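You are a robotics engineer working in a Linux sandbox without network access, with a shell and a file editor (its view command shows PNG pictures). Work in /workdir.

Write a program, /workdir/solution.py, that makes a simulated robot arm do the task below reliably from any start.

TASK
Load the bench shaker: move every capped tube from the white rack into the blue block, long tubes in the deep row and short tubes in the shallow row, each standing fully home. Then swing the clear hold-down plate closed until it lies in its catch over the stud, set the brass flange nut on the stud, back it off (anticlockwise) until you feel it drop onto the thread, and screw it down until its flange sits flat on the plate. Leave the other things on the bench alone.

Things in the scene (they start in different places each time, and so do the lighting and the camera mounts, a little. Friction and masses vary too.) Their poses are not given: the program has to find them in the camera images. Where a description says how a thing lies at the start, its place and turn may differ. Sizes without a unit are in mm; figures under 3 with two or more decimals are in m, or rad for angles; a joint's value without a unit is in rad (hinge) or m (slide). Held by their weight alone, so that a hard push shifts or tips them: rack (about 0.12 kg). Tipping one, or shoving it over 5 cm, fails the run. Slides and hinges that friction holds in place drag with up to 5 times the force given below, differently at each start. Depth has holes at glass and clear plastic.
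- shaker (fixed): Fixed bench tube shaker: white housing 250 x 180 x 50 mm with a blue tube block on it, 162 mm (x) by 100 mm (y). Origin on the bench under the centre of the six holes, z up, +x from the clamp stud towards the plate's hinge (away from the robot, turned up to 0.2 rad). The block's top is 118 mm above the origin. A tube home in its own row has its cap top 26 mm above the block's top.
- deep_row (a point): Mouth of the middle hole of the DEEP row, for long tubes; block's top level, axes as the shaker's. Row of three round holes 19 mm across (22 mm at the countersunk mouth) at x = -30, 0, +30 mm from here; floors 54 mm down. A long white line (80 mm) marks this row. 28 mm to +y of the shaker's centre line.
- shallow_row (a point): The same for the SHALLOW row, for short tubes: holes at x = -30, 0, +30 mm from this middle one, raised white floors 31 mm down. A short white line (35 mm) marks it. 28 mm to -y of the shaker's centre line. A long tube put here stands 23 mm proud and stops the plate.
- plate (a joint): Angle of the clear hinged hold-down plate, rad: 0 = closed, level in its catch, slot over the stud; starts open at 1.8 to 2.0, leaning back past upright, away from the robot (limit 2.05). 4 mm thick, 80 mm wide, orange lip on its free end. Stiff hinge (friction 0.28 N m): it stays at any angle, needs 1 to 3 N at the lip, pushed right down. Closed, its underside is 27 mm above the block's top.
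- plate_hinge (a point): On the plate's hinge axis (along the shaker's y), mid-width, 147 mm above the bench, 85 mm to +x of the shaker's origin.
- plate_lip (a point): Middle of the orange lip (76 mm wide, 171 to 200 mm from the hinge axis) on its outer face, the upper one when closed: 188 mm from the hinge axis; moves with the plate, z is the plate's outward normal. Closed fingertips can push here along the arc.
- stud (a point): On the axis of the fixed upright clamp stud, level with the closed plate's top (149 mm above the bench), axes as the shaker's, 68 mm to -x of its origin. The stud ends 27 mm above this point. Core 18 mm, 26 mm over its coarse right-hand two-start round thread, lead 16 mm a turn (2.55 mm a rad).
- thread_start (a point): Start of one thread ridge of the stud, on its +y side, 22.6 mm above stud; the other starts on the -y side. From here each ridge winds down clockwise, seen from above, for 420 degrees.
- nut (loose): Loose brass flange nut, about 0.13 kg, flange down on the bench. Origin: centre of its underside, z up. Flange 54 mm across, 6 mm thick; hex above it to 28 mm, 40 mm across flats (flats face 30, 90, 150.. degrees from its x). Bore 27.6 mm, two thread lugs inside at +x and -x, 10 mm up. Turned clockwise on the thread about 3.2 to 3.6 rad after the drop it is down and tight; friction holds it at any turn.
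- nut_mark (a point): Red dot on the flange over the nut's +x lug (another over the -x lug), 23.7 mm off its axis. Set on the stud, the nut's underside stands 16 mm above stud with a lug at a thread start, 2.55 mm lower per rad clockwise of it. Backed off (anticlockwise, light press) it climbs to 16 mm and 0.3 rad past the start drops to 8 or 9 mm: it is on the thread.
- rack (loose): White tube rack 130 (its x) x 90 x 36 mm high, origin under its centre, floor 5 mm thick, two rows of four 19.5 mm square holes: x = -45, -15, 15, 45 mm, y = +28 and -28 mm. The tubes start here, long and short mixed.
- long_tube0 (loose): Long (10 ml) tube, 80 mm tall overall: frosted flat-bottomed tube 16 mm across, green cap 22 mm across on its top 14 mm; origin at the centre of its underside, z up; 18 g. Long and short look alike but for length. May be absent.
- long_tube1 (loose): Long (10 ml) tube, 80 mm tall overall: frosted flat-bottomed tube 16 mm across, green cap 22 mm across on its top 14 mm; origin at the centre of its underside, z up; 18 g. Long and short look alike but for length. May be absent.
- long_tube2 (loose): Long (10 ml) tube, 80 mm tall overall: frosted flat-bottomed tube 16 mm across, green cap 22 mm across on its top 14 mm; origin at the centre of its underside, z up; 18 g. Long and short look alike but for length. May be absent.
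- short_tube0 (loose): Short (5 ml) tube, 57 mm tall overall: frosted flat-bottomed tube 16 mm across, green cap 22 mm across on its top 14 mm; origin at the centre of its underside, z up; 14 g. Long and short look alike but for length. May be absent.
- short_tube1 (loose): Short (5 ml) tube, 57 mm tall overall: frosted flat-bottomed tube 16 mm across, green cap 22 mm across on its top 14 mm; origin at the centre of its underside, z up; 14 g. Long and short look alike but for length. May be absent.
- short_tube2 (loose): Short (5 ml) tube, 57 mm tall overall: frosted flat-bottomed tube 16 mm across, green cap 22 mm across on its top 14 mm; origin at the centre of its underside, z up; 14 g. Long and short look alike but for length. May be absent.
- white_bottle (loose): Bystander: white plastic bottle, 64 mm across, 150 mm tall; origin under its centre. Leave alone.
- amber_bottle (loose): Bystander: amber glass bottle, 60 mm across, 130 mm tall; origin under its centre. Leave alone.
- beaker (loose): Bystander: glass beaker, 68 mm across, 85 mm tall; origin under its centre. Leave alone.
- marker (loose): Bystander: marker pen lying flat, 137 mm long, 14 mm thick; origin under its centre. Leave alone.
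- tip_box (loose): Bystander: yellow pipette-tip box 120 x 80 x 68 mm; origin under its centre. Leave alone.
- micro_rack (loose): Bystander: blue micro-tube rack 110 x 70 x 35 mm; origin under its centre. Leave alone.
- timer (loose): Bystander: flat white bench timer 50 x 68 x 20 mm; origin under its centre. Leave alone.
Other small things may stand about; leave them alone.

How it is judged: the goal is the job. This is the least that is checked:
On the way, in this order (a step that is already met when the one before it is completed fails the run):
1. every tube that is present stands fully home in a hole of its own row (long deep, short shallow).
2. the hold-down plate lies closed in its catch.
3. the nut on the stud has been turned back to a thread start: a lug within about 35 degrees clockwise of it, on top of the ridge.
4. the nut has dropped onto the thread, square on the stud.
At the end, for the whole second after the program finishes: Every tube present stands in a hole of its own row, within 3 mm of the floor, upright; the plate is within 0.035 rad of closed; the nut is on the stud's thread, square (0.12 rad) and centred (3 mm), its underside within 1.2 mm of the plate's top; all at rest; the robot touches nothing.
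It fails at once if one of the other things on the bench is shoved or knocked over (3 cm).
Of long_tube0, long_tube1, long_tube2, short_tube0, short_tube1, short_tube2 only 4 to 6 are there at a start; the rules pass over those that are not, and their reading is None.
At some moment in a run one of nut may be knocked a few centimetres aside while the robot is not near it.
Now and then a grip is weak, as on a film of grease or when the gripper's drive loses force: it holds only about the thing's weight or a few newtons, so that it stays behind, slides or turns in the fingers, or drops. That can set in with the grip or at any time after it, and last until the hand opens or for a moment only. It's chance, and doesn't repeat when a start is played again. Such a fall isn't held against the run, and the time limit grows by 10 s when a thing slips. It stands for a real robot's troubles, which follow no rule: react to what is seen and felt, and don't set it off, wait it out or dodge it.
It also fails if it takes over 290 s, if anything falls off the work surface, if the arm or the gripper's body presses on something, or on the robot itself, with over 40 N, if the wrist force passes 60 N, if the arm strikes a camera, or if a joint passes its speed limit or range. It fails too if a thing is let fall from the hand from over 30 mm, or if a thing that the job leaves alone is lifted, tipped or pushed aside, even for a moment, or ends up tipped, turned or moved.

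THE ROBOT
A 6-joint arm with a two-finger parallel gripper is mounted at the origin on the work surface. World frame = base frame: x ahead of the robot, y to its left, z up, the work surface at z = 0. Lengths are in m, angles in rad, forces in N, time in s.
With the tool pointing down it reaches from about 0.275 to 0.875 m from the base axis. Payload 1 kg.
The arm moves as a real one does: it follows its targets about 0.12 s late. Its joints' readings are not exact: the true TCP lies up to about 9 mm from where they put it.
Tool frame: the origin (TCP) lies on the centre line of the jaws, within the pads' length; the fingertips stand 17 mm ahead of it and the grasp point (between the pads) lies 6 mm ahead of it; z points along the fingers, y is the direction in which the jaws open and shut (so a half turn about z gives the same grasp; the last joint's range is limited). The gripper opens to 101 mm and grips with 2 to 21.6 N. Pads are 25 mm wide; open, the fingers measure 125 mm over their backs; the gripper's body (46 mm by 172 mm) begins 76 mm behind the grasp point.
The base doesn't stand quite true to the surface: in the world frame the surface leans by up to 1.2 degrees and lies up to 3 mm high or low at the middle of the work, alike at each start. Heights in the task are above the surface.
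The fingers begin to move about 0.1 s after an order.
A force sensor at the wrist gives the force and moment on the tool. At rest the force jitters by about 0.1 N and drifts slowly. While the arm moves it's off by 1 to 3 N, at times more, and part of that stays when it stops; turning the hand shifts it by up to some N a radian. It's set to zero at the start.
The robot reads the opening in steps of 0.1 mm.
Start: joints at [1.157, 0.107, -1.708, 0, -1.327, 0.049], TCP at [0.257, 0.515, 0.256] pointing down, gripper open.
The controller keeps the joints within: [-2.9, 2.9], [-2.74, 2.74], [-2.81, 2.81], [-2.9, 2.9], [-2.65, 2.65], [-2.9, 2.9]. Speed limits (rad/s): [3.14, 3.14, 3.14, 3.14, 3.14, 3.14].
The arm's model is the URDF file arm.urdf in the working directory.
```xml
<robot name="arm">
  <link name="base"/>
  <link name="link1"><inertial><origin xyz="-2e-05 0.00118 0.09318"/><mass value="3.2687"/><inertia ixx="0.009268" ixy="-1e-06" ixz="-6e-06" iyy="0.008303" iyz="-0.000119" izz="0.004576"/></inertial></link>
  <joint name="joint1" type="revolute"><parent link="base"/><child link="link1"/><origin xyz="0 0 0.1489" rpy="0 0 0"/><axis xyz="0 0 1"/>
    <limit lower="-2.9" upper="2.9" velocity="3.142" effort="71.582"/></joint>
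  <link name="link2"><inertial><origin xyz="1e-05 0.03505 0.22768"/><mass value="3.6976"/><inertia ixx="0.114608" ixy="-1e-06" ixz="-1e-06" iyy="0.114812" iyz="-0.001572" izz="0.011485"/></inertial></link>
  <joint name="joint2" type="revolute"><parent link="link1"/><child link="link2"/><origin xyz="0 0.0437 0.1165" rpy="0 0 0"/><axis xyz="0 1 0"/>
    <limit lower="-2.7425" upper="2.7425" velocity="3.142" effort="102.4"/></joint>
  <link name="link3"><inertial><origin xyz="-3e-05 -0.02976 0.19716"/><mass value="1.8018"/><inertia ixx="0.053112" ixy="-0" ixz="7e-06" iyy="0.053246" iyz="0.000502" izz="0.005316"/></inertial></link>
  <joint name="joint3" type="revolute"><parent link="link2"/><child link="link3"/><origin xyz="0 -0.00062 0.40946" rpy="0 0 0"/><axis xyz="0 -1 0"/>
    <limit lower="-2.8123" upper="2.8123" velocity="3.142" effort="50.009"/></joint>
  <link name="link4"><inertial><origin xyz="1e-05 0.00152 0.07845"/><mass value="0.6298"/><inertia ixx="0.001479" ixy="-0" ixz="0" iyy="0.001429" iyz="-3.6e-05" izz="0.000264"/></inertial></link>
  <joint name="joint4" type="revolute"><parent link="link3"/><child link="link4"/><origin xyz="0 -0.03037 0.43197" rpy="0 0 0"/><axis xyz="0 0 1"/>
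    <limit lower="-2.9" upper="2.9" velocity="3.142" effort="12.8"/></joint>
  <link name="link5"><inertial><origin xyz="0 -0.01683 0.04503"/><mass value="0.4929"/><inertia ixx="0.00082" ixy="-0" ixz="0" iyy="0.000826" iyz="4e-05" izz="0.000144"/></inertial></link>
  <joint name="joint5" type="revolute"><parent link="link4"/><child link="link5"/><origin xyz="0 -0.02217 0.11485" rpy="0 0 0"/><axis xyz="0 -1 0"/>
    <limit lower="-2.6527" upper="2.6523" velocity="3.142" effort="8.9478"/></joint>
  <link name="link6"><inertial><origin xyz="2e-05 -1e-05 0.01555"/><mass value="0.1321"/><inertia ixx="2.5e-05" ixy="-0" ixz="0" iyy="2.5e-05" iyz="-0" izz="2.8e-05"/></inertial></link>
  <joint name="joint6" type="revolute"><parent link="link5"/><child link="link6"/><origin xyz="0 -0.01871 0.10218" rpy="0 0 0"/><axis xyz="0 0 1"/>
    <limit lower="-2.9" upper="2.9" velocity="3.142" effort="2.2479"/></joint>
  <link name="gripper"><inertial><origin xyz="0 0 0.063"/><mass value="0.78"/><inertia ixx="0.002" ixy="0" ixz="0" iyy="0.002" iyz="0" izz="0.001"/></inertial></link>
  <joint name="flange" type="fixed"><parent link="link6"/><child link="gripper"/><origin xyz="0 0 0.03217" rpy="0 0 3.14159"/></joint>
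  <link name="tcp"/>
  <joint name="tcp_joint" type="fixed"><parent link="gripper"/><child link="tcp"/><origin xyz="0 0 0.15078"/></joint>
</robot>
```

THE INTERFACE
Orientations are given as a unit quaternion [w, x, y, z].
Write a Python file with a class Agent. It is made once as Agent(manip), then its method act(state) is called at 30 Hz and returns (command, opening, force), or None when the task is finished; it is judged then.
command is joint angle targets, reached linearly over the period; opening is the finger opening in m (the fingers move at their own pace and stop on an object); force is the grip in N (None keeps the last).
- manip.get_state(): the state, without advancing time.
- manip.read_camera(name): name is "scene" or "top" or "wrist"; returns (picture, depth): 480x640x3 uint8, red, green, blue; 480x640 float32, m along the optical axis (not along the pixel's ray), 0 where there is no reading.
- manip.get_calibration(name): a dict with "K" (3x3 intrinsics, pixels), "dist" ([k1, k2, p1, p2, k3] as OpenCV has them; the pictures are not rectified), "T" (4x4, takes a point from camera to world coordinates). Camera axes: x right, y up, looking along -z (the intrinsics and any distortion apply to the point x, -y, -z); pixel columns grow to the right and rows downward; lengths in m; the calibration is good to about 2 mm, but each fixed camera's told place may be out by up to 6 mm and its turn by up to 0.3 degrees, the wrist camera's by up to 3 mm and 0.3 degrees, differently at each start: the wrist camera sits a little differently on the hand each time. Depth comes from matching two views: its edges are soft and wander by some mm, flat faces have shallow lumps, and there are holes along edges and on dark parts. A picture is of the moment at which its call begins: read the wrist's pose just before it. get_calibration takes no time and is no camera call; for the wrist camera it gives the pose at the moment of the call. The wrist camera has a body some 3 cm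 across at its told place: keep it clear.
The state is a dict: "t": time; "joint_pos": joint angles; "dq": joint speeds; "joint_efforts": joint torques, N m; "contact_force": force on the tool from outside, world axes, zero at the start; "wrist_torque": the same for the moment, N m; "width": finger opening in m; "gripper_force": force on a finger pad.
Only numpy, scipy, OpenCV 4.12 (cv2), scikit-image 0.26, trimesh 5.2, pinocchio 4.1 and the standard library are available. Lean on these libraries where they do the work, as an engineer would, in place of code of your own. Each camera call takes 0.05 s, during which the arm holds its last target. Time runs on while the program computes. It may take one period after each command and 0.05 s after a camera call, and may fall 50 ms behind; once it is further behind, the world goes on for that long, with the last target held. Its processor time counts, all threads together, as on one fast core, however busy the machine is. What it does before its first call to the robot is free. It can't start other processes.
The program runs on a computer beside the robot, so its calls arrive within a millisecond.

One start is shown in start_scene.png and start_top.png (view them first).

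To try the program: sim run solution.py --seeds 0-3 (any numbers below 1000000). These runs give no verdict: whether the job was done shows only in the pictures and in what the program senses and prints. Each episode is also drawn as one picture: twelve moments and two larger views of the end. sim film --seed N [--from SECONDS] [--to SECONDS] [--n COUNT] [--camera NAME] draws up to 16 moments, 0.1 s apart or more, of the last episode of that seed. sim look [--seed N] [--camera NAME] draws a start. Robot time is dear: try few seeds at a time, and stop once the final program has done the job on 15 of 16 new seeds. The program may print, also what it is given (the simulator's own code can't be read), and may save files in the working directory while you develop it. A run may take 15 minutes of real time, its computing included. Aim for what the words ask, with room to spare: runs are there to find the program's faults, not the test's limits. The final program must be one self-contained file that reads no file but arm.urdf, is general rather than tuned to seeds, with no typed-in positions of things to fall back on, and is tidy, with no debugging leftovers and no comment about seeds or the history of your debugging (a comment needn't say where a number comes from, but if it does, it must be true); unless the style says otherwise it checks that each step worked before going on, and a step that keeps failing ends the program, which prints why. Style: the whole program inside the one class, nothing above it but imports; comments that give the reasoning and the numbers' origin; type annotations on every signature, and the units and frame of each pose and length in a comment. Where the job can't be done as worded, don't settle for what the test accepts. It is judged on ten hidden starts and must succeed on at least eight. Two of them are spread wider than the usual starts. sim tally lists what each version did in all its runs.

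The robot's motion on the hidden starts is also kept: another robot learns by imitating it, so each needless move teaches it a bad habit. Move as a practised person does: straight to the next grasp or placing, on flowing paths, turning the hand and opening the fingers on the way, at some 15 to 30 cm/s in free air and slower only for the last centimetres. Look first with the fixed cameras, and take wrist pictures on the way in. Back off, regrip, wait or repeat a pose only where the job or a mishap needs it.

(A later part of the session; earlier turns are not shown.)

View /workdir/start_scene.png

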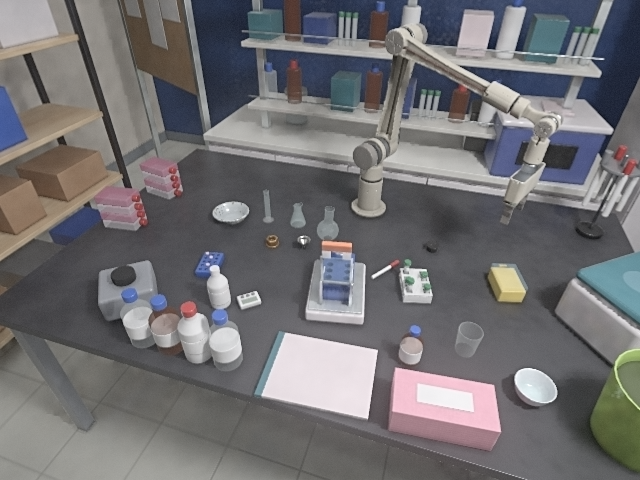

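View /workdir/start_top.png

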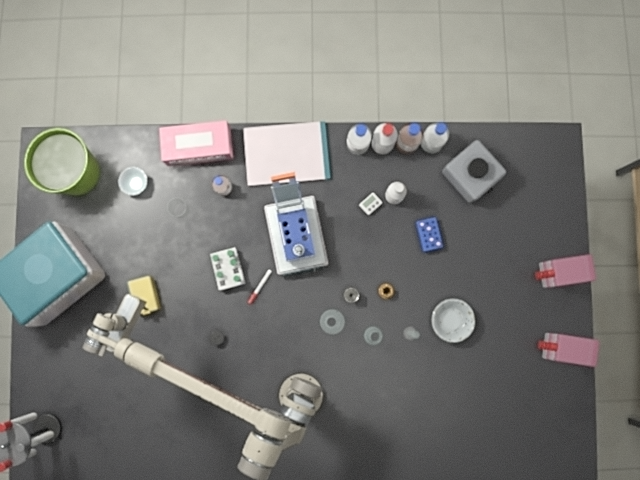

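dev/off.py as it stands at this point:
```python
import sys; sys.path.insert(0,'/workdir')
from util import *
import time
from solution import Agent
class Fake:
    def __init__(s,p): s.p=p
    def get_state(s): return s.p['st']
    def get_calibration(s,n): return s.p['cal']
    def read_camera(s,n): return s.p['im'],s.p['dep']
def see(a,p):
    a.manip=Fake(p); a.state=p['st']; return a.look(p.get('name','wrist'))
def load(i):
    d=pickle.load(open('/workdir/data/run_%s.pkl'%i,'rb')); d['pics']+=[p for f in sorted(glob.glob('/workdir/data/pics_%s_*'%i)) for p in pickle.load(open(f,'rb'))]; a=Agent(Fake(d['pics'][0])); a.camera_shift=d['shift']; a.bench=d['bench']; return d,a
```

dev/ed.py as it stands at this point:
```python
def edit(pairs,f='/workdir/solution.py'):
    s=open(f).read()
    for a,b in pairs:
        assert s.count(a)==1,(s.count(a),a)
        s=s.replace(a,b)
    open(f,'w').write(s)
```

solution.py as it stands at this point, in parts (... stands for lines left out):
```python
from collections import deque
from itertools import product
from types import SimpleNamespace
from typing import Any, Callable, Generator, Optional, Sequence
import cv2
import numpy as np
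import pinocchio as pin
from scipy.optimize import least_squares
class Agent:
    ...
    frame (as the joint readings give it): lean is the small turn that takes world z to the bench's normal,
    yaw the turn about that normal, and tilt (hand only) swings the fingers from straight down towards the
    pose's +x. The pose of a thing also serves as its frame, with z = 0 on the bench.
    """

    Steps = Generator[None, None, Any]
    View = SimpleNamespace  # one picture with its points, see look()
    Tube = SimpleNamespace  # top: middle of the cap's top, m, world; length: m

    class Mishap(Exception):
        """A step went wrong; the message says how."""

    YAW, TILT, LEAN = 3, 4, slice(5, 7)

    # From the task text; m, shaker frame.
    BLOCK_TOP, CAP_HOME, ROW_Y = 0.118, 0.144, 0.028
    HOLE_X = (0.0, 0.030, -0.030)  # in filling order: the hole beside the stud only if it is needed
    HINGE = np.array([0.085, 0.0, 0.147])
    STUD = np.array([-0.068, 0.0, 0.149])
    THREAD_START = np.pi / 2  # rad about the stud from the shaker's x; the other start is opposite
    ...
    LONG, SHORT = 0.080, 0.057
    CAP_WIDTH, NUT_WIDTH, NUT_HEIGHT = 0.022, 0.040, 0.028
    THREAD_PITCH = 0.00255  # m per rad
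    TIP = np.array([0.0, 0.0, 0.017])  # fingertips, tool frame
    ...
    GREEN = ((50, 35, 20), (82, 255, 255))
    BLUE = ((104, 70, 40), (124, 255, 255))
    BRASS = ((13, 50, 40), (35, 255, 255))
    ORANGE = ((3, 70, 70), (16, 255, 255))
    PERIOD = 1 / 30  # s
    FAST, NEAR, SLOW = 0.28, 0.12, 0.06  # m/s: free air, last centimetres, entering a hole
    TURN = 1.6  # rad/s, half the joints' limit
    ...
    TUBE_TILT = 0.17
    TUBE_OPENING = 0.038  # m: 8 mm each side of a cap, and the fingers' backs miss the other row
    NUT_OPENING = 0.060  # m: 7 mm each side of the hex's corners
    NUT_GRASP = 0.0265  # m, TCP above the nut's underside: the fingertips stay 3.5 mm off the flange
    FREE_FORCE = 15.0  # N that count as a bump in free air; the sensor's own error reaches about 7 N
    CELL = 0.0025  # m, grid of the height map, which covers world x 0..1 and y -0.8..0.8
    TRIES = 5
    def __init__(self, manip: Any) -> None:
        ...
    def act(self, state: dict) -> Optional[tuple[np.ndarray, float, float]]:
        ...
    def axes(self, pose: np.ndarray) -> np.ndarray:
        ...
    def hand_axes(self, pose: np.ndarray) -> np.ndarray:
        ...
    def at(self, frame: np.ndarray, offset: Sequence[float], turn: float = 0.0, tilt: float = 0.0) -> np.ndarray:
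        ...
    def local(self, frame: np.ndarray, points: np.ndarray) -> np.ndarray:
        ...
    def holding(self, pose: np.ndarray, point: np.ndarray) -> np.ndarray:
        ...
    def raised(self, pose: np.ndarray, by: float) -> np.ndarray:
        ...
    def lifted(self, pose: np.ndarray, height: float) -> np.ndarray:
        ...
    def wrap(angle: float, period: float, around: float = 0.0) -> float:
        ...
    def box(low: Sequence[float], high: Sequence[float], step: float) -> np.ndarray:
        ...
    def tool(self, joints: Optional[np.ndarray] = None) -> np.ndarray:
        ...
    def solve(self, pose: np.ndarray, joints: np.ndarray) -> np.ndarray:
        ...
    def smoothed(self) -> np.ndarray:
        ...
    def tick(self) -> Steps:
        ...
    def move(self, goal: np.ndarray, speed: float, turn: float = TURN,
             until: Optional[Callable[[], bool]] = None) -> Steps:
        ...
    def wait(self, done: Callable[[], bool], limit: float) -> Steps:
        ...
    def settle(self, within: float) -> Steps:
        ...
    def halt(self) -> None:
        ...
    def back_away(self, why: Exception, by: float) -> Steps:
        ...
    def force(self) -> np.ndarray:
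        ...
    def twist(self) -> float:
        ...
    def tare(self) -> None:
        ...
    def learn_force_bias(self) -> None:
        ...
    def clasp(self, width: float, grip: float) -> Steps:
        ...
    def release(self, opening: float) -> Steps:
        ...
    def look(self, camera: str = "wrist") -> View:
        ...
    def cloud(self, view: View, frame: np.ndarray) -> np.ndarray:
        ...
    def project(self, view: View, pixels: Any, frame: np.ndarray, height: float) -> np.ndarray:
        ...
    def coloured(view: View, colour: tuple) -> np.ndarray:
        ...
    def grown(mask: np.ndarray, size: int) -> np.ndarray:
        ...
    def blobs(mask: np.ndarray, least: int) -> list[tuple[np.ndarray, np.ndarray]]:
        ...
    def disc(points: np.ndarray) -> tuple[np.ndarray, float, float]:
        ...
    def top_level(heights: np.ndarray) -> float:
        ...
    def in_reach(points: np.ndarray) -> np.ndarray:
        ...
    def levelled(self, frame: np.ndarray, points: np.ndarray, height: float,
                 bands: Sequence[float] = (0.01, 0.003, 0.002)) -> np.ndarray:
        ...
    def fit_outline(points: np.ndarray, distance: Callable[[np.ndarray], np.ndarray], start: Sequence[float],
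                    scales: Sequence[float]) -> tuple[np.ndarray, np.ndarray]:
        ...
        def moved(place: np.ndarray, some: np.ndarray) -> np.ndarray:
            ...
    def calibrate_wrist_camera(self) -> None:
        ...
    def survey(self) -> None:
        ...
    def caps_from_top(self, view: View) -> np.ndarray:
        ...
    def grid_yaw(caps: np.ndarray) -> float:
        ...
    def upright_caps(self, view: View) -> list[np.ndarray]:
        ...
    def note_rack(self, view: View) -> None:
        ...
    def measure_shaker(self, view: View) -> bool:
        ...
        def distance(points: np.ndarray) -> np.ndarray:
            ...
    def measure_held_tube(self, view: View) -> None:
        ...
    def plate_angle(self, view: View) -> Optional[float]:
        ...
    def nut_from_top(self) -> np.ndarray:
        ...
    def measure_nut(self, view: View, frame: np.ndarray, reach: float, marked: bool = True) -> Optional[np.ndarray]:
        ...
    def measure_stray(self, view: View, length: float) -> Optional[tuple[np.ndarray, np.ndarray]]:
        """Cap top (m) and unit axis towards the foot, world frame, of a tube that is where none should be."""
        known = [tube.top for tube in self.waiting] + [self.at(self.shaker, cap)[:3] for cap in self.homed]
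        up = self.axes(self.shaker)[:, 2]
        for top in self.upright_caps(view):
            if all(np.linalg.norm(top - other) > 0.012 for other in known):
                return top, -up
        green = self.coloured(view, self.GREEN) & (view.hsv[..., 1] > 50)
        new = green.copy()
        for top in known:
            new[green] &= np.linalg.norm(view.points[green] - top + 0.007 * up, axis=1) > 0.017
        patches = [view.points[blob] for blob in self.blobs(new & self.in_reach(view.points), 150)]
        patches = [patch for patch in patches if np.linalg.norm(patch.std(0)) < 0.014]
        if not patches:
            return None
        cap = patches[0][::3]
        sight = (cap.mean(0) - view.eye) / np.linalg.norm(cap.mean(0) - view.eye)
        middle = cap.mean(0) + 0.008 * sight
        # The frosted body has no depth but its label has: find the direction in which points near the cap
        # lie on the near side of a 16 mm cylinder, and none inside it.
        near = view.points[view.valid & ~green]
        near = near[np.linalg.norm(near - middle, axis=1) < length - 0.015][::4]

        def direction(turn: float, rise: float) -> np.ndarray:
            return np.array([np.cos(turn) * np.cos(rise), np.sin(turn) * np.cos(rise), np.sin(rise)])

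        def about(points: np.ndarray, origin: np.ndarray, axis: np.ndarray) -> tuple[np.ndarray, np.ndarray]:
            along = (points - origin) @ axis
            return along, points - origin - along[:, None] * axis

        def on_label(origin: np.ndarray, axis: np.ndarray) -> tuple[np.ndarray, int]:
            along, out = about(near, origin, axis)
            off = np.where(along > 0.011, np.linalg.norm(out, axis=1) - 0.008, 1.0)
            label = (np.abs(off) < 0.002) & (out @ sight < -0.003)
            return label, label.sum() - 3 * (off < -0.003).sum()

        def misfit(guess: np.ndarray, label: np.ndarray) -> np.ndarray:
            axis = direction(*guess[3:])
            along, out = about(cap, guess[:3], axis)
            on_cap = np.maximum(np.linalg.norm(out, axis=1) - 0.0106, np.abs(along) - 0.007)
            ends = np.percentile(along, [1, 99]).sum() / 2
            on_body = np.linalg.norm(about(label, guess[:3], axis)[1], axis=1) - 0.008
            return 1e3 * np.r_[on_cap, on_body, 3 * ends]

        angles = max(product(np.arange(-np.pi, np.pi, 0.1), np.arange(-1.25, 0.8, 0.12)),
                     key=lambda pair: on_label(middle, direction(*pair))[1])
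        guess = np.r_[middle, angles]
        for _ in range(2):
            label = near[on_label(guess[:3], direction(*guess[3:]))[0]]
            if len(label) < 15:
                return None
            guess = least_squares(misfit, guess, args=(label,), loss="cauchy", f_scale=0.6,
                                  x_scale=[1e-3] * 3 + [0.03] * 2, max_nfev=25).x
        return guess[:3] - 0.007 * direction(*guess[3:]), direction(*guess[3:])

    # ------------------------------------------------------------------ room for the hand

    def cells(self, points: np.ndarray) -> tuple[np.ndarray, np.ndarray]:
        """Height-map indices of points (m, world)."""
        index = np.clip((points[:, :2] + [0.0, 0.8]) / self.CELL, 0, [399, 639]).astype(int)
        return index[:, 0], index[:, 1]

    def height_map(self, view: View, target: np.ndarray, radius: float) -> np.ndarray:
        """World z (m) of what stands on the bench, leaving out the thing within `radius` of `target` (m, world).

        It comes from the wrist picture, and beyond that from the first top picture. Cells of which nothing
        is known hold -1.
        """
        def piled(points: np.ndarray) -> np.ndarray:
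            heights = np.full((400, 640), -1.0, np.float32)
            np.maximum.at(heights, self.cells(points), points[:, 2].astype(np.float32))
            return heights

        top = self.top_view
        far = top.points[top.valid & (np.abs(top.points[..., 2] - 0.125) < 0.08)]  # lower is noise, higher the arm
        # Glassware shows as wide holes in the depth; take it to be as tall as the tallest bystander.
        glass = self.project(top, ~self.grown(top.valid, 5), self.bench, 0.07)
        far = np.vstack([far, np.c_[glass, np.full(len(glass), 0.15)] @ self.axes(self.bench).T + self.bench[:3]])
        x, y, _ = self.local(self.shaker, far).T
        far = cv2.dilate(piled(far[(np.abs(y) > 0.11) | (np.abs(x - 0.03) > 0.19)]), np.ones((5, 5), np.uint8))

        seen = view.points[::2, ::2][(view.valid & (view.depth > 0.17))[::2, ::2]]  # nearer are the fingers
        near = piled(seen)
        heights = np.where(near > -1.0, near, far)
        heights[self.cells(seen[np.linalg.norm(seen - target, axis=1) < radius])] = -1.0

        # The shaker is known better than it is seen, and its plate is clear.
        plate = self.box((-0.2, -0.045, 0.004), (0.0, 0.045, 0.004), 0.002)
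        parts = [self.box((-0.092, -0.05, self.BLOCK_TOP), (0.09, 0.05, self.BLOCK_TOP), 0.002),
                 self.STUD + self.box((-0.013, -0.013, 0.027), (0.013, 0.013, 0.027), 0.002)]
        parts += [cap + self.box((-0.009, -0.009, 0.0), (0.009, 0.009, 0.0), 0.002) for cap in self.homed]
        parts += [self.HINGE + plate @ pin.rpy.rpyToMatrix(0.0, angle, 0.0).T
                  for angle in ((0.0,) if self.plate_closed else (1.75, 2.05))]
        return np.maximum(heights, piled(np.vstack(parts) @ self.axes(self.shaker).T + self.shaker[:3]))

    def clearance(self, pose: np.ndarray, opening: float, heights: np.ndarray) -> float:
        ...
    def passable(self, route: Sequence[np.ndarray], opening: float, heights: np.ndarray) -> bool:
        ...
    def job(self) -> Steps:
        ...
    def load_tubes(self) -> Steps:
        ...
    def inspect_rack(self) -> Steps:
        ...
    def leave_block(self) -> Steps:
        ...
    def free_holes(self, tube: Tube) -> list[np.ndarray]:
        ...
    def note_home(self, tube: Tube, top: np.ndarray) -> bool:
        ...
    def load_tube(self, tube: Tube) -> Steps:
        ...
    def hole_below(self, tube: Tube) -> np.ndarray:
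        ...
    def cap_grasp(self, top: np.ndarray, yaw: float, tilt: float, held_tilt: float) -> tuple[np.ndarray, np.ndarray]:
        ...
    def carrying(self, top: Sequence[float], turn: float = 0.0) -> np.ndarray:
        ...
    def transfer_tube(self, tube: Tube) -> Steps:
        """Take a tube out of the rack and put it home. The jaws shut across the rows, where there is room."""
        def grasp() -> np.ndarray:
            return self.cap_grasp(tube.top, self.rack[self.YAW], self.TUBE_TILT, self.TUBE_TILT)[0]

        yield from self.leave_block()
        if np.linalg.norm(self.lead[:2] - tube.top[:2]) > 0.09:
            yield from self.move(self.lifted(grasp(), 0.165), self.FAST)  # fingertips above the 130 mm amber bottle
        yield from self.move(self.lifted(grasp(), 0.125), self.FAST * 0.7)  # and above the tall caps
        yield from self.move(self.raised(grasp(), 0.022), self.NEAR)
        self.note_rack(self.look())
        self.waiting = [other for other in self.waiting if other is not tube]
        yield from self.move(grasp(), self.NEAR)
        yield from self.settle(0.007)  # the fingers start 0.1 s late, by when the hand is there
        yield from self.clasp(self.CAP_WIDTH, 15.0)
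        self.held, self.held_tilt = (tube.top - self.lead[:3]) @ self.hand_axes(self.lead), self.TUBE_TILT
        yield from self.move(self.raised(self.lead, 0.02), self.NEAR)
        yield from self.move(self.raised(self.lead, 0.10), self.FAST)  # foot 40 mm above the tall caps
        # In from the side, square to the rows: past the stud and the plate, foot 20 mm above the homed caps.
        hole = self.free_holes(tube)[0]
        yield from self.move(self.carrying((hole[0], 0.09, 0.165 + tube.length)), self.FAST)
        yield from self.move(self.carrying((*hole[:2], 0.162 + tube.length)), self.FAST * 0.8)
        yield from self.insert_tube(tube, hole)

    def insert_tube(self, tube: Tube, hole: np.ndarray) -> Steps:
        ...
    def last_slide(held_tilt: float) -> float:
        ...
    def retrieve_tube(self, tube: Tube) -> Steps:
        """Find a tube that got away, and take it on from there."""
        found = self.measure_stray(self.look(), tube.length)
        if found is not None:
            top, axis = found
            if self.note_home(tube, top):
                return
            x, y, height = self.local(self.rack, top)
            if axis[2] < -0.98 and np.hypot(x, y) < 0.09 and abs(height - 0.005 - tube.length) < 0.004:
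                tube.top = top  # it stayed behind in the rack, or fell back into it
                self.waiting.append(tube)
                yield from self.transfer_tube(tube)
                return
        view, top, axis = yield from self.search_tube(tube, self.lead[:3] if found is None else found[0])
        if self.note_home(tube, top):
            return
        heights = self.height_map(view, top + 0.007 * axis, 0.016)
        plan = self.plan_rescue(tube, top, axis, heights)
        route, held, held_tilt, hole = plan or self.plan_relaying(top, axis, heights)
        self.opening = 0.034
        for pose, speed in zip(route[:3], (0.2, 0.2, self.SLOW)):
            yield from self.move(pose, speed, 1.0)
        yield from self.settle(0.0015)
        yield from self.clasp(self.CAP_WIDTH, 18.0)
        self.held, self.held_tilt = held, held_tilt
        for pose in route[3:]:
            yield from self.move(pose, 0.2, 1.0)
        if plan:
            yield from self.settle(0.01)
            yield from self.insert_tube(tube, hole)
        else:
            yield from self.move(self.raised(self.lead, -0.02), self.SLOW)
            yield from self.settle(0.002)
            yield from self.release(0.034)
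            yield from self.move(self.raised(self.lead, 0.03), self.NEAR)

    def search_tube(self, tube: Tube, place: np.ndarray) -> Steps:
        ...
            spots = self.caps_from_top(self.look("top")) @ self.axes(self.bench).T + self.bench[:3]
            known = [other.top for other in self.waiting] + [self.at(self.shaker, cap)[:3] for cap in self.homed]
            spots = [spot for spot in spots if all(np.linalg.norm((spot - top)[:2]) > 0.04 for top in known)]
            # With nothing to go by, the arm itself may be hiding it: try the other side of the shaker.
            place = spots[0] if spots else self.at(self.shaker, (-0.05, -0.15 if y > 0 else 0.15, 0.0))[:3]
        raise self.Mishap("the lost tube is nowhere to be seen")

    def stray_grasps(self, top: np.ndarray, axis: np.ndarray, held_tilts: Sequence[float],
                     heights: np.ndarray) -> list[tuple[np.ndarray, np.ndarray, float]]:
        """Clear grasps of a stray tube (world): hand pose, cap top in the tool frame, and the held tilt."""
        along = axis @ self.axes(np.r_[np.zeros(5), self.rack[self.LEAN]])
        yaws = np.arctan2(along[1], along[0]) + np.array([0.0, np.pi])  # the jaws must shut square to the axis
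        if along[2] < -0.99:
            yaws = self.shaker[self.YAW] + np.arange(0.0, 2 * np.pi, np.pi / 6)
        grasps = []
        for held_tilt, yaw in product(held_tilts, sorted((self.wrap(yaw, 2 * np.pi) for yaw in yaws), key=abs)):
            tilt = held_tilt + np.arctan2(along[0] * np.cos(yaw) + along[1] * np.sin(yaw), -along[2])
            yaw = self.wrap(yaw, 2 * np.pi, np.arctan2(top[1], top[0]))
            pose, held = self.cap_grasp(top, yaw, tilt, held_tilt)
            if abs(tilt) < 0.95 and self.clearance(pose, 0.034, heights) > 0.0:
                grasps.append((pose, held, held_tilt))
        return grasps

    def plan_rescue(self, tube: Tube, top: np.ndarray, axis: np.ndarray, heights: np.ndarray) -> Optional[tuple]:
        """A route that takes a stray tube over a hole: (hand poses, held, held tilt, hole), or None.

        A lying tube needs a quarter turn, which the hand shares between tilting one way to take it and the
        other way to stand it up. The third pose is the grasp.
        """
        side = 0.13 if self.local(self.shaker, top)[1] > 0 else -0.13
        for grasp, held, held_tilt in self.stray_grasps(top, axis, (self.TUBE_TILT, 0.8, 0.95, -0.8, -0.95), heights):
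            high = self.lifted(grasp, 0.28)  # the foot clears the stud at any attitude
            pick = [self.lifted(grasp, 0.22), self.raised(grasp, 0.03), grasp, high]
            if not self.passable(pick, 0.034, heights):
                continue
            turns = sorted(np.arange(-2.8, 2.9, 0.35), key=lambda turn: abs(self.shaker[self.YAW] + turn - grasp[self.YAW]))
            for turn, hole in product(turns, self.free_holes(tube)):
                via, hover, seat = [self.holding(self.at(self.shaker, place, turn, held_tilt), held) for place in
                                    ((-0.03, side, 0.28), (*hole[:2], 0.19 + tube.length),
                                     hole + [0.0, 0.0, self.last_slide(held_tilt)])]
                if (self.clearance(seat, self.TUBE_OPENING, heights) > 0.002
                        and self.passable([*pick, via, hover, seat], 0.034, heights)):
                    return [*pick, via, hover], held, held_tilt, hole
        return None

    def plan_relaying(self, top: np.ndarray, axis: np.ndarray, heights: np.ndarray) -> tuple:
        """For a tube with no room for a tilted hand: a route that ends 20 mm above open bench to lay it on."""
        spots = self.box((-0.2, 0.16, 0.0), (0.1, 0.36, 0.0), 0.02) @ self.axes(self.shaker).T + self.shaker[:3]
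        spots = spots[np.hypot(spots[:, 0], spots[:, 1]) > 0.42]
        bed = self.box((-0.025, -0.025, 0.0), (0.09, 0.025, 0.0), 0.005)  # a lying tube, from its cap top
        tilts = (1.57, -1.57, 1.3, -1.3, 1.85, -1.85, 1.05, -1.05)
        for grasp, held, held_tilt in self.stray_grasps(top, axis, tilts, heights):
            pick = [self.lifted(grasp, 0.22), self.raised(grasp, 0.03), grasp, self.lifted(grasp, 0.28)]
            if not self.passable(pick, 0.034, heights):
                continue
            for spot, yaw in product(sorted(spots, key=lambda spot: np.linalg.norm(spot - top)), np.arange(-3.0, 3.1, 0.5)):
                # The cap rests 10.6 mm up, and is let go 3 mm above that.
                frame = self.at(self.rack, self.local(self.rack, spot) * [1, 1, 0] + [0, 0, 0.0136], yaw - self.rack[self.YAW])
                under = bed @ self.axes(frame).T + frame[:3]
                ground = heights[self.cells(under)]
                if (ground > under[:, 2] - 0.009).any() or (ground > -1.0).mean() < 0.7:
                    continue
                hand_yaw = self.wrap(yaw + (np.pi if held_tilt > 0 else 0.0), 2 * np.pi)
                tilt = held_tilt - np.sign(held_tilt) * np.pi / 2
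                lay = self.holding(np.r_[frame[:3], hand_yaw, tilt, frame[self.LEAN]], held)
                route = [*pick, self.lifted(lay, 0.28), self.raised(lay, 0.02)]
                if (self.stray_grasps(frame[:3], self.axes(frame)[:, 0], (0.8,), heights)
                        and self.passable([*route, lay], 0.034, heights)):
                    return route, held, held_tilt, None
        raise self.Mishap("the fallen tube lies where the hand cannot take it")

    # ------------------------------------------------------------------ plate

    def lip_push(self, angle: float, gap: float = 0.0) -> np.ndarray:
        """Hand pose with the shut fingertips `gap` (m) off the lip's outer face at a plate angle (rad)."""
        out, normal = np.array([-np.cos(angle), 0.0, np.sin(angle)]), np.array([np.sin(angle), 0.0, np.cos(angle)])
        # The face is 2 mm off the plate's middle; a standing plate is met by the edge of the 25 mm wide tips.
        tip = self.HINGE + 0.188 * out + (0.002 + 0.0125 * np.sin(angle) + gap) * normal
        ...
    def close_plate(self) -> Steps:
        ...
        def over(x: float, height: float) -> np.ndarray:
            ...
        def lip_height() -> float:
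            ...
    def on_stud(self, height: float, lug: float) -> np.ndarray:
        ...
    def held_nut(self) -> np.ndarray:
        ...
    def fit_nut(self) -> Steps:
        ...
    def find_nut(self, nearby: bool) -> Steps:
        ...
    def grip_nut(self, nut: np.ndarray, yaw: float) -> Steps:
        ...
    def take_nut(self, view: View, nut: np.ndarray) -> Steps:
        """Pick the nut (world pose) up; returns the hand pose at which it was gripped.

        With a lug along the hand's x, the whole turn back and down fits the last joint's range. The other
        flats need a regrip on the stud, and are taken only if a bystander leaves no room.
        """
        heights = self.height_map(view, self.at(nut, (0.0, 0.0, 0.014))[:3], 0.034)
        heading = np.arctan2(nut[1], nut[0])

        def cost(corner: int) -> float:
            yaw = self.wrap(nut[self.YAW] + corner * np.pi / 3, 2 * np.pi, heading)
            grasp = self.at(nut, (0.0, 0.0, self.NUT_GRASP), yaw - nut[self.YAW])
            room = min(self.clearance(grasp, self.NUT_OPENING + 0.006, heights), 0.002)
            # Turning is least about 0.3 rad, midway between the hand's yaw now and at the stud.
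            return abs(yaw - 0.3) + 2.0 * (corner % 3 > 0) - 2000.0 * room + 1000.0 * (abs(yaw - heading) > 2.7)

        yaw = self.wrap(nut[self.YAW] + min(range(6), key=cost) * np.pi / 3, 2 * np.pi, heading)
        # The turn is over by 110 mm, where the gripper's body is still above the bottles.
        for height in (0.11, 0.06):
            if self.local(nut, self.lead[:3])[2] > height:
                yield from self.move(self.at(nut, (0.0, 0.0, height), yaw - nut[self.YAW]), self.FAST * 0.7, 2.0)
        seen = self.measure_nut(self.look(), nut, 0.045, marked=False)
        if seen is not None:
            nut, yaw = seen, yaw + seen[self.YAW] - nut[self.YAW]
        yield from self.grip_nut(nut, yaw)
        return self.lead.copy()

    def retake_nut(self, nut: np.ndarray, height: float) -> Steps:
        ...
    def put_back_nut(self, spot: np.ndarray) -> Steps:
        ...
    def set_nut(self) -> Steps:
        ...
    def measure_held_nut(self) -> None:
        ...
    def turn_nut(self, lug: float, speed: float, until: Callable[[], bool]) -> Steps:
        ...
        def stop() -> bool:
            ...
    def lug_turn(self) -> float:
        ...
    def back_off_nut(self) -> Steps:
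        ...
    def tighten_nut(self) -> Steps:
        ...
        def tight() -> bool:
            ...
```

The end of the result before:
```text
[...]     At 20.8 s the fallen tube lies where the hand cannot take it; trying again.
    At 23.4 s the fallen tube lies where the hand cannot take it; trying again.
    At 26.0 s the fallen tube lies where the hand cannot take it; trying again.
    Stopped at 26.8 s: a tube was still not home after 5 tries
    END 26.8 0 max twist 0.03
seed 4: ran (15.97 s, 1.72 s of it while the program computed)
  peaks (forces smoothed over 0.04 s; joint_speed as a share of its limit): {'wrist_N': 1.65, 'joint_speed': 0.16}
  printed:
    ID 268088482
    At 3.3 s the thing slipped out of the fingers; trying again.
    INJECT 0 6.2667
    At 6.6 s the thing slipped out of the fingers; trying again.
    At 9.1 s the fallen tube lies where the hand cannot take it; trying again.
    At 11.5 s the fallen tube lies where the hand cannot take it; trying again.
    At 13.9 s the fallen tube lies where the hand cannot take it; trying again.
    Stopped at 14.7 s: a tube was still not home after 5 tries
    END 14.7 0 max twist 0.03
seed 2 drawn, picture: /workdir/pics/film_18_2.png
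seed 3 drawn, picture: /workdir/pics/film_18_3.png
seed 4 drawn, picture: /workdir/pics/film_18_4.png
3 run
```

```bash
cd /workdir; cat > dev/t8.py <<'E'
from off import *
from types import SimpleNamespace as NS
def restore(d,a,p):
    a.top_view=see(a,d['pics'][1]); a.shaker=p['shaker']; a.rack=p['rack']; a.homed=p['homed']; a.waiting=[NS(top=t,length=l) for t,l in p['waiting']]; a.lead=p['lead']; a.joints=p['st']['joint_pos']; return see(a,p)
def px(p,v,P):
    cal=p['cal']; C=(np.atleast_2d(P)-v.eye)@cal['T'][:3,:3]*[1,-1,-1]; return cv2.projectPoints(C,np.zeros(3),np.zeros(3),cal['K'],cal['dist'])[0].reshape(-1,2).round().astype(int)
if __name__=='__main__':
  t=[]
  for i in sys.argv[1:]:
    d,a=load(i); last=-9
    for p in d['pics']:
        if p['who']=='search_tube' and p['name']=='wrist' and p['st']['t']>last+5:
            last=p['st']['t']; v=restore(d,a,p); t0=time.time(); f=a.measure_stray(v,.08); im=p['im'].copy()
            if f: 
                print(i,last,a.local(a.shaker,f[0]),f[1]@a.axes(a.shaker),time.time()-t0); u=px(p,v,[f[0],f[0]+f[1]*.057]); cv2.line(im,u[0],u[1],(255,0,0),1)
                H=a.height_map(v,f[0]+.007*f[1],.016); h=cv2.applyColorMap(np.clip(H/.2*255,0,255).astype('u1'),cv2.COLORMAP_TURBO); h[H<=-1]=0
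                h=cv2.resize(h[330:90:-1,520:200:-1],(640,480),interpolation=0)[...,::-1]
            t+=[im,h]
  cv2.imwrite('pics/z.png',grid(t,4)[...,::-1])
E
python3 dev/t8.py 268539489 268899448 268088482
```

View /workdir/pics/z.png

```text
268539489 6.2167 [0.0282 0.1091 0.0096] [-0.4696 -0.6185  0.63  ] 0.9130244255065918
268539489 12.6917 [0.0335 0.1055 0.0134] [-0.9971 -0.0516 -0.0559] 0.8439054489135742
268899448 6.5083 [0.0815 0.1615 0.0147] [-0.9355  0.3485 -0.0588] 1.0397415161132812
268899448 20.4833 [0.0825 0.299  0.0147] [ 0.538  -0.8411 -0.056 ] 0.9538202285766602
268899448 25.7167 [0.0827 0.2991 0.0148] [ 0.5392 -0.84   -0.0611] 1.122589349746704
268088482 8.8667 [0.0593 0.1876 0.0178] [-0.9031 -0.4263 -0.0511] 0.9690849781036377
```

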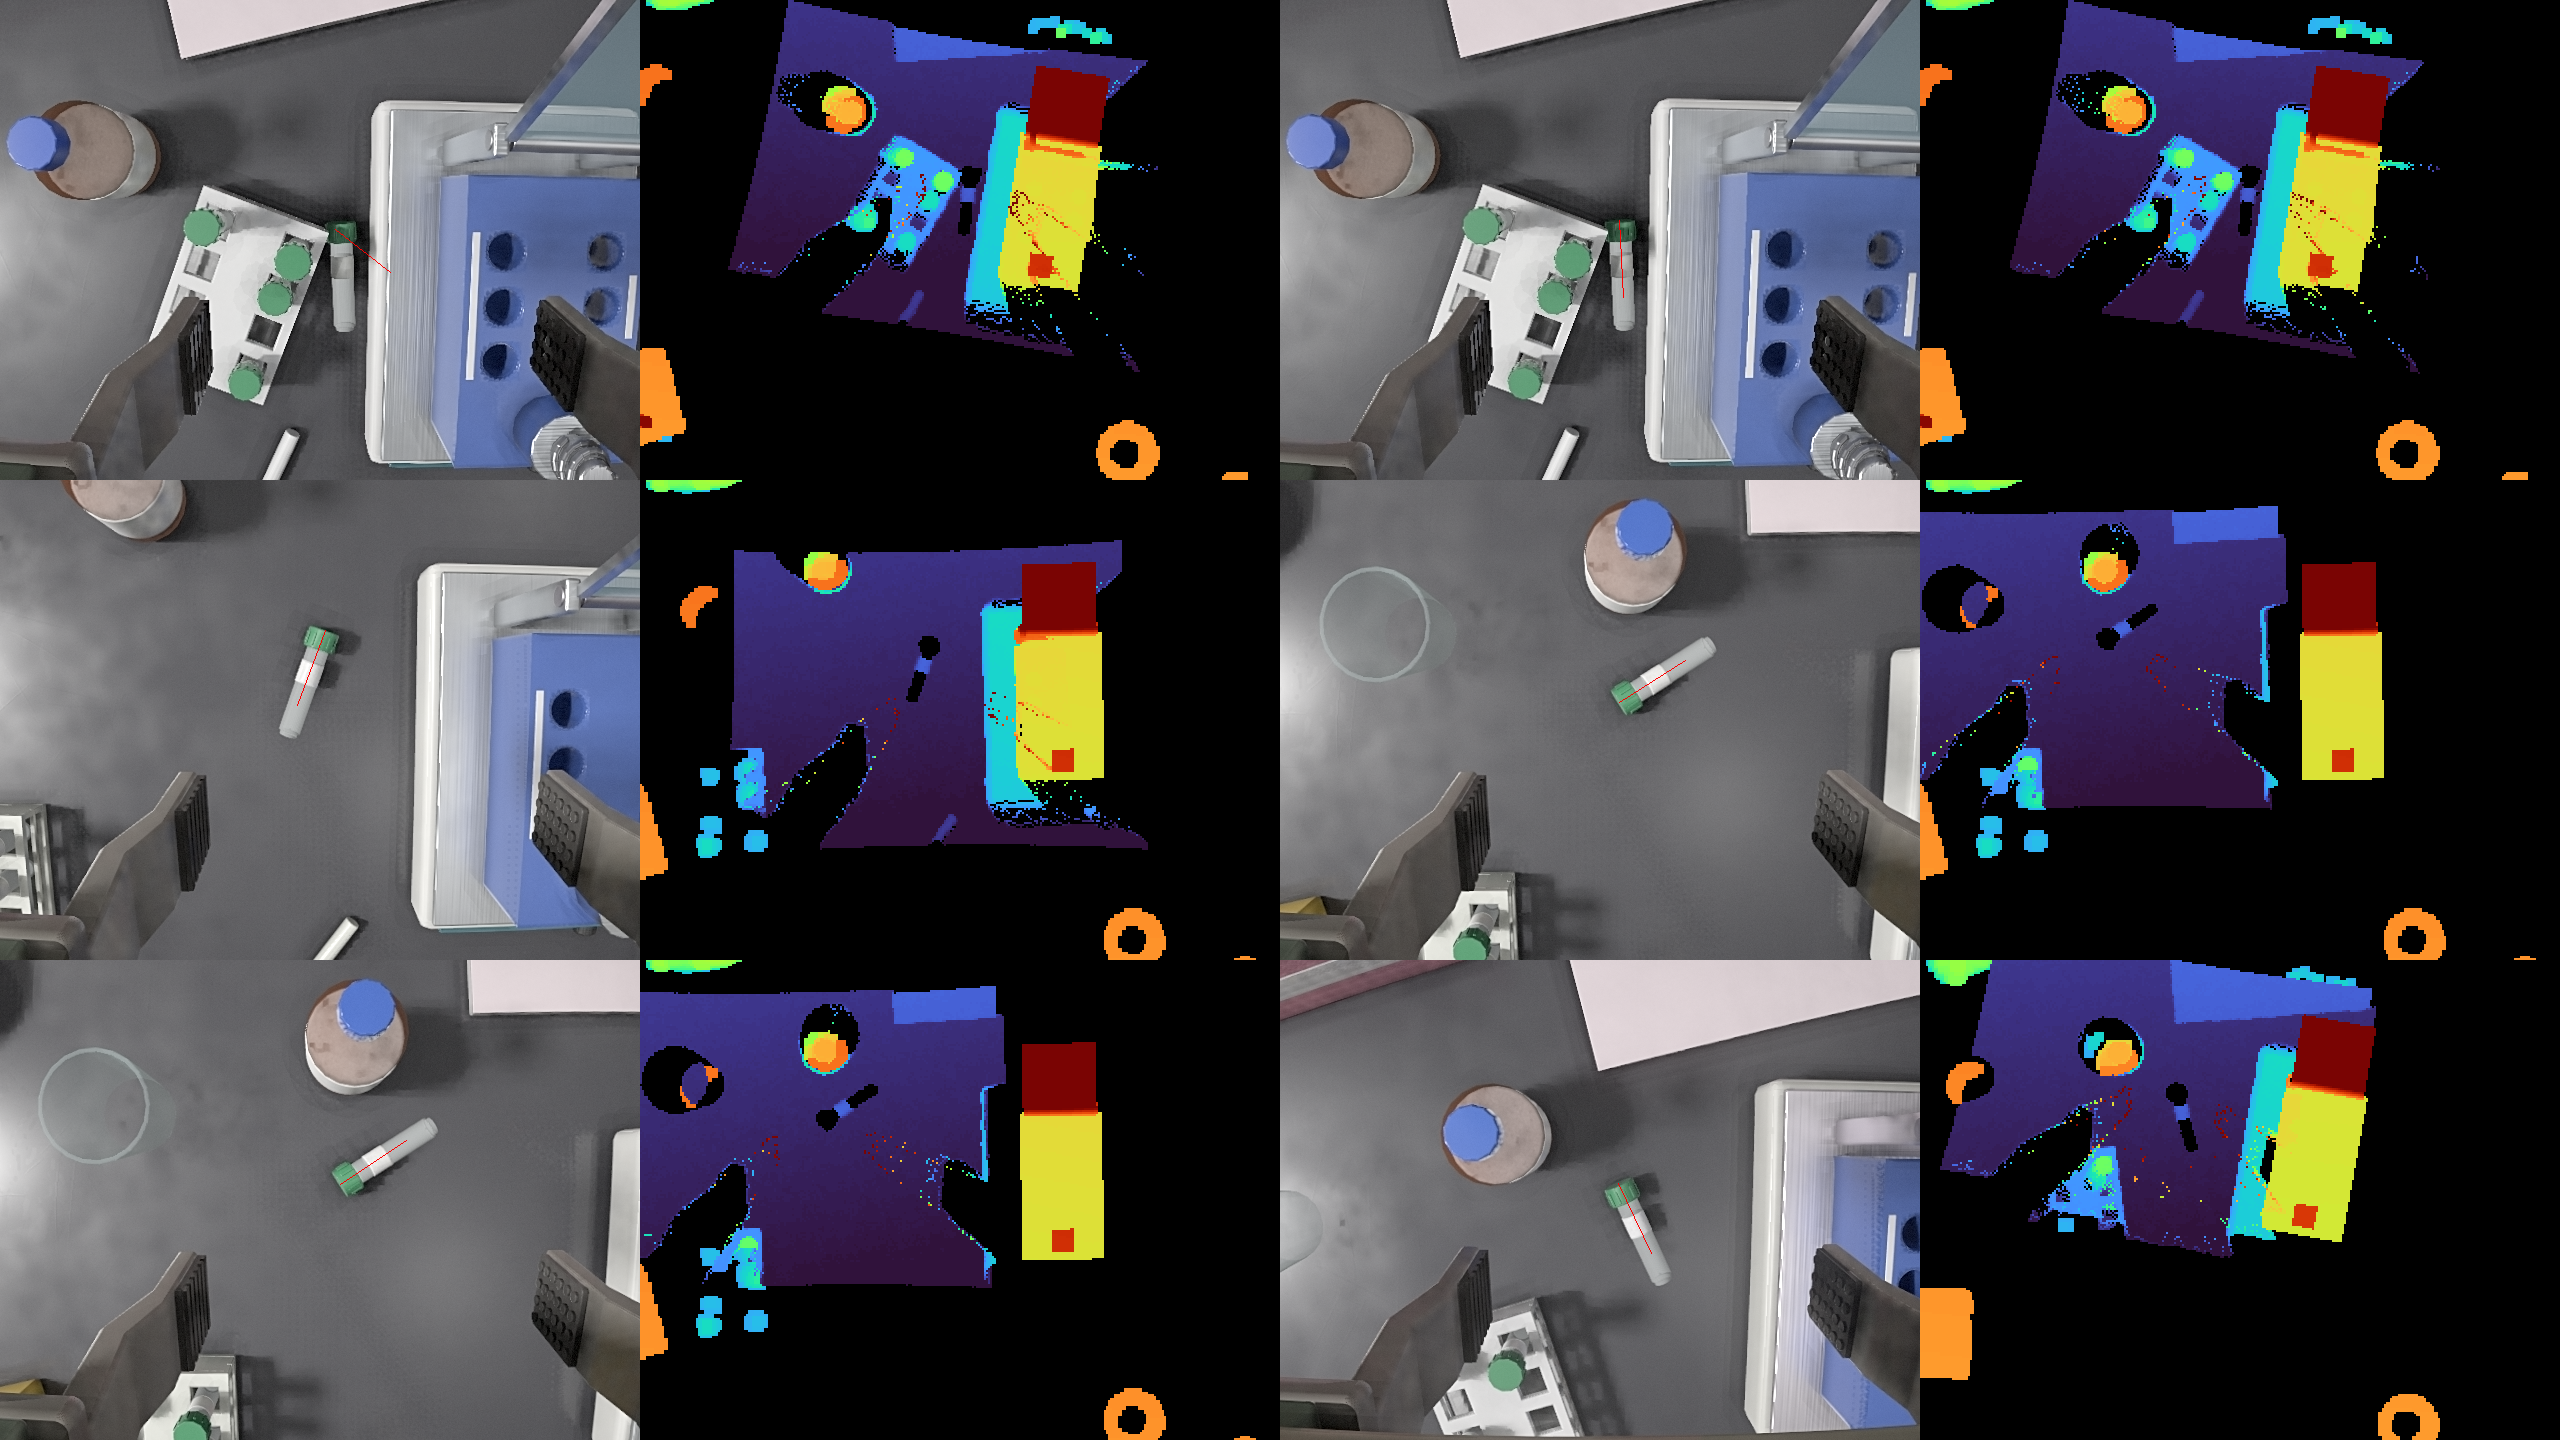

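```bash
cd /workdir; cat > dev/e2.py <<'E'
from ed import edit
s=open('/workdir/solution.py').read()
old=s[s.index("    def plan_relaying"):s.index("    # ------------------------------------------------------------------ plate")]
new='''    def plan_relaying(self, tube: Tube, top: np.ndarray, axis: np.ndarray, heights: np.ndarray) -> Plan:
        """For a tube with no room for a tilted hand: a route that ends 20 mm above open bench to lay it on."""
        spots = self.box((-0.16, 0.16, 0.0), (0.12, 0.36, 0.0), 0.02) @ self.axes(self.shaker).T + self.shaker[:3]
        ground = self.box((0.0, -0.8, 0.0), (0.9975, 0.7975, 0.0), self.CELL + 1e-9).reshape(640, 400, 3).transpose(1, 0, 2)
        ground[..., 2] = heights
        bare = (heights > -1.0) & (self.local(self.rack, ground)[..., 2] < 0.005)
        bare = ~self.grown(~self.grown(bare, 7), 7)  # closes the gaps in what was seen
        room = cv2.distanceTransform(bare.astype(np.uint8), cv2.DIST_L2, 3)[self.cells(spots)] * self.CELL
        spots = [spots[index] for index in np.argsort(-room)[:12] if room[index] > 0.045]
        tilts = (1.57, -1.57, 1.3, -1.3, 1.85, -1.85, 1.05, -1.05)
        # If the cap is wedged in, the tube is taken by its 16 mm body, 2 mm above the axis to miss the bench.
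        for along in (0.0, *np.arange(0.024, tube.length - 0.014, 0.012)):
            width, point = (0.016, top + along * axis + [0.0, 0.0, 0.002]) if along else (self.CAP_WIDTH, top)
            for grasp, held, held_tilt in self.stray_grasps(point, axis, tilts, width + 0.009, heights):
                pick = [self.lifted(grasp, 0.22), self.raised(grasp, 0.03), grasp, self.lifted(grasp, 0.28)]
                if not self.passable(pick, width + 0.009, heights):
                    continue
                for spot, yaw in product(spots, sorted(np.arange(-3.0, 3.1, 0.5), key=abs)):
                    # Its middle goes over the spot; the cap rests 10.6 mm up and is let go 3 mm above that.
                    bed = self.at(self.rack, self.local(self.rack, spot) * [1, 1, 0], yaw - self.rack[self.YAW])
                    new_top, new_point = [self.at(bed, (x - tube.length / 2, 0.0, 0.0136)) for x in (0.0, along)]
                    new_point[self.YAW] = self.wrap(yaw + np.pi * (held_tilt > 0), 2 * np.pi)
                    new_point[self.TILT] = held_tilt - np.sign(held_tilt) * np.pi / 2
                    lay = self.holding(new_point, held)
                    route = [*pick, self.lifted(lay, 0.28), self.raised(lay, 0.02)]
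                    if (self.passable([*route, lay], width + 0.009, heights)
                            and self.plan_rescue(tube, new_top[:3], self.axes(bed)[:, 0], heights)):
                        return SimpleNamespace(route=route, width=width, held=held, held_tilt=held_tilt, hole=None)
        raise self.Mishap("the fallen tube lies where the hand cannot take it")

'''
edit([(old,new),
("""    Tube = SimpleNamespace  # top: middle of the cap's top, m, world; length: m
""","""    Tube = SimpleNamespace  # top: middle of the cap's top, m, world; length: m
    Plan = SimpleNamespace  # how to move a fallen tube, see plan_rescue()
"""),
("""[(view.valid & (view.depth > 0.17))[::2, ::2]]  # nearer are the fingers""","""[(view.valid & ~fingers)[::2, ::2]]"""),
("""        seen = view.points[::2, ::2]""","""        fingers = self.grown(view.valid & (view.depth < 0.17), 17)  # with the stray depths along their edges
        seen = view.points[::2, ::2]"""),
("""        heights[self.cells(seen[np.linalg.norm(seen - target, axis=1) < radius])] = -1.0
""","""        for point in target:
            heights[self.cells(seen[np.linalg.norm(seen - point, axis=1) < radius])] = point[2] - radius
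"""),
("leaving out the thing within `radius` of `target` (m, world).","leaving out what is within `radius` of the targets (m, world)."),
("view: View, target: np.ndarray, radius","view: View, targets: Sequence[np.ndarray], radius"),
("for point in target:","for point in targets:"),
("self.height_map(view, self.at(nut, (0.0, 0.0, 0.014))[:3], 0.034)","self.height_map(view, [self.at(nut, (0.0, 0.0, 0.014))[:3]], 0.034)"),
("""        heights = self.height_map(view, top + 0.007 * axis, 0.016)
        plan = self.plan_rescue(tube, top, axis, heights)
        route, held, held_tilt, hole = plan or self.plan_relaying(top, axis, heights)
        self.opening = 0.034
        for pose, speed in zip(route[:3], (0.2, 0.2, self.SLOW)):""","""        heights = self.height_map(view, [top + along * axis for along in np.arange(0.003, 0.045, 0.004)], 0.012)
        plan = self.plan_rescue(tube, top, axis, heights) or self.plan_relaying(tube, top, axis, heights)
        self.opening = plan.width + 0.009
        for pose, speed in zip(plan.route[:3], (0.2, 0.2, self.SLOW)):"""),
("""        yield from self.clasp(self.CAP_WIDTH, 18.0)
        self.held, self.held_tilt = held, held_tilt
        for pose in route[3:]:""","""        yield from self.clasp(plan.width, 18.0)
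        self.held, self.held_tilt = plan.held, plan.held_tilt
        for pose in plan.route[3:]:"""),
("        if plan:\n","        if plan.hole is not None:\n"),
("            yield from self.insert_tube(tube, hole)\n        else:","            yield from self.insert_tube(tube, plan.hole)\n        else:"),
("held_tilts: Sequence[float],\n","held_tilts: Sequence[float], opening: float,\n"),
("self.clearance(pose, 0.034, heights) > 0.0","self.clearance(pose, opening, heights) > 0.0"),
("""-> Optional[tuple]:
        \"\"\"A route that takes a stray tube over a hole: (hand poses, held, held tilt, hole), or None.
""","""-> Optional[Plan]:
        \"\"\"How to bring a stray tube (cap top in m and axis, world) over a hole, or None if there is no way.
"""),
("""other way to stand it up. The third pose is the grasp.""","""other way to stand it up. The plan has the route (hand poses, the third being the grasp), the width
        gripped (m), how the tube is then held, and the hole."""),
("""        for grasp, held, held_tilt in self.stray_grasps(top, axis, (self.TUBE_TILT, 0.8, 0.95, -0.8, -0.95), heights):""",
"""        opening = self.CAP_WIDTH + 0.009
        tilts = (self.TUBE_TILT, 0.8, 0.95, -0.8, -0.95, 0.5, -0.5)
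        for grasp, held, held_tilt in self.stray_grasps(top, axis, tilts, opening, heights):"""),
("if not self.passable(pick, 0.034, heights):","if not self.passable(pick, opening, heights):"),
("""self.passable([*pick, via, hover, seat], 0.034, heights)):
                    return [*pick, via, hover], held, held_tilt, hole""","""self.passable([*pick, via, hover, seat], opening, heights)):
                    return SimpleNamespace(route=[*pick, via, hover], width=self.CAP_WIDTH, held=held,
                                           held_tilt=held_tilt, hole=hole)"""),
("""        # The frosted body has no depth but its label has: find the direction in which points near the cap
        # lie on the near side of a 16 mm cylinder, and none inside it.
        near = view.points[view.valid & ~green]
        near = near[np.linalg.norm(near - middle, axis=1) < length - 0.015][::4]
""","""        # The frosted body has no depth but the label next to the cap has: find the direction in which points
        # lie on the near side of a 16 mm cylinder and not just inside or outside it, with no depth at its foot.
        near = view.points[view.valid & ~green]
        near = near[np.linalg.norm(near - middle, axis=1) < 0.035][::4]
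        blind = view.rays[~self.grown(view.valid, 3)]
        blind = blind[np.linalg.norm(np.cross(blind, sight), axis=1) < 0.5][::4]
        blind = blind / np.linalg.norm(blind, axis=1, keepdims=True)
"""),
("""            label = (np.abs(off) < 0.002) & (out @ sight < -0.003)
            return label, label.sum() - 3 * (off < -0.003).sum()
""","""            facing = out @ sight < -0.003
            label = facing & (np.abs(off) < 0.002)
            wrong = (off < -0.003) | (facing & (np.abs(off - 0.005) < 0.002))
            foot = origin + (length - 0.015) * axis - view.eye
            clear = (blind @ foot > np.sqrt(foot @ foot - 0.003 ** 2)).any()
            return label, (label.sum() - 2 * wrong.sum()) * (1.0 if clear else 0.3)
"""),
("-> tuple[np.ndarray, int]:","-> tuple[np.ndarray, float]:"),
])
E
cd dev; python3 e2.py; cd ..; sed -i 's/a.height_map(v,f\[0\]+.007\*f\[1\],.016)/a.height_map(v,[f[0]+x*f[1] for x in np.arange(.003,.045,.004)],.012); plan(a,f,H)/' dev/t8.py; python3 - <<'E'
s=open('dev/t8.py').read()
s=s.replace("if __name__","""def plan(a,f,H):
    t=time.time(); tb=NS(top=f[0],length=.08)
    try: p=a.plan_rescue(tb,*f,H) or a.plan_relaying(tb,*f,H); print('   plan',p.width,p.held_tilt,p.hole,p.route[2][3:5],p.route[-1][:5],time.time()-t)
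    except a.Mishap as e: print('   ',e,time.time()-t)
if __name__""")
open('dev/t8.py','w').write(s)
E
python3 dev/t8.py 268539489 268899448 268088482
```

```text
268539489 6.2167 [0.0334 0.1056 0.0134] [-0.997  -0.0548 -0.0538] 0.43758678436279297
    the fallen tube lies where the hand cannot take it 0.05231904983520508
268539489 12.6917 [0.0335 0.1055 0.0134] [-0.9971 -0.0522 -0.0549] 0.4306459426879883
    the fallen tube lies where the hand cannot take it 0.05707693099975586
268899448 6.5083 [0.0815 0.1615 0.0147] [-0.9347  0.3506 -0.0592] 0.5321311950683594
   plan 0.022 1.3 None [-0.335  -0.2078] [ 0.5964  0.1919  0.0461  2.6416 -0.2708] 0.31397461891174316
268899448 20.4833 [0.0825 0.299  0.0146] [ 0.5391 -0.8404 -0.0555] 0.4804818630218506
   plan 0.022 0.8 [0.    0.028 0.144] [ 2.1638 -0.7258] [ 0.5403 -0.0087  0.2683  1.4229  0.8   ] 0.13097858428955078
268899448 25.7167 [0.0827 0.2991 0.0148] [ 0.5393 -0.8398 -0.0621] 0.41742396354675293
   plan 0.022 0.8 [0.    0.028 0.144] [ 2.1643 -0.7192] [ 0.5403 -0.0086  0.2684  1.4229  0.8   ] 0.14681291580200195
268088482 8.8667 [0.0593 0.1876 0.0178] [-0.903  -0.4266 -0.0516] 0.5037503242492676
   plan 0.022 1.85 None [0.2636 0.3197] [0.6124 0.1895 0.0477 2.1416 0.2792] 6.069624662399292
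```

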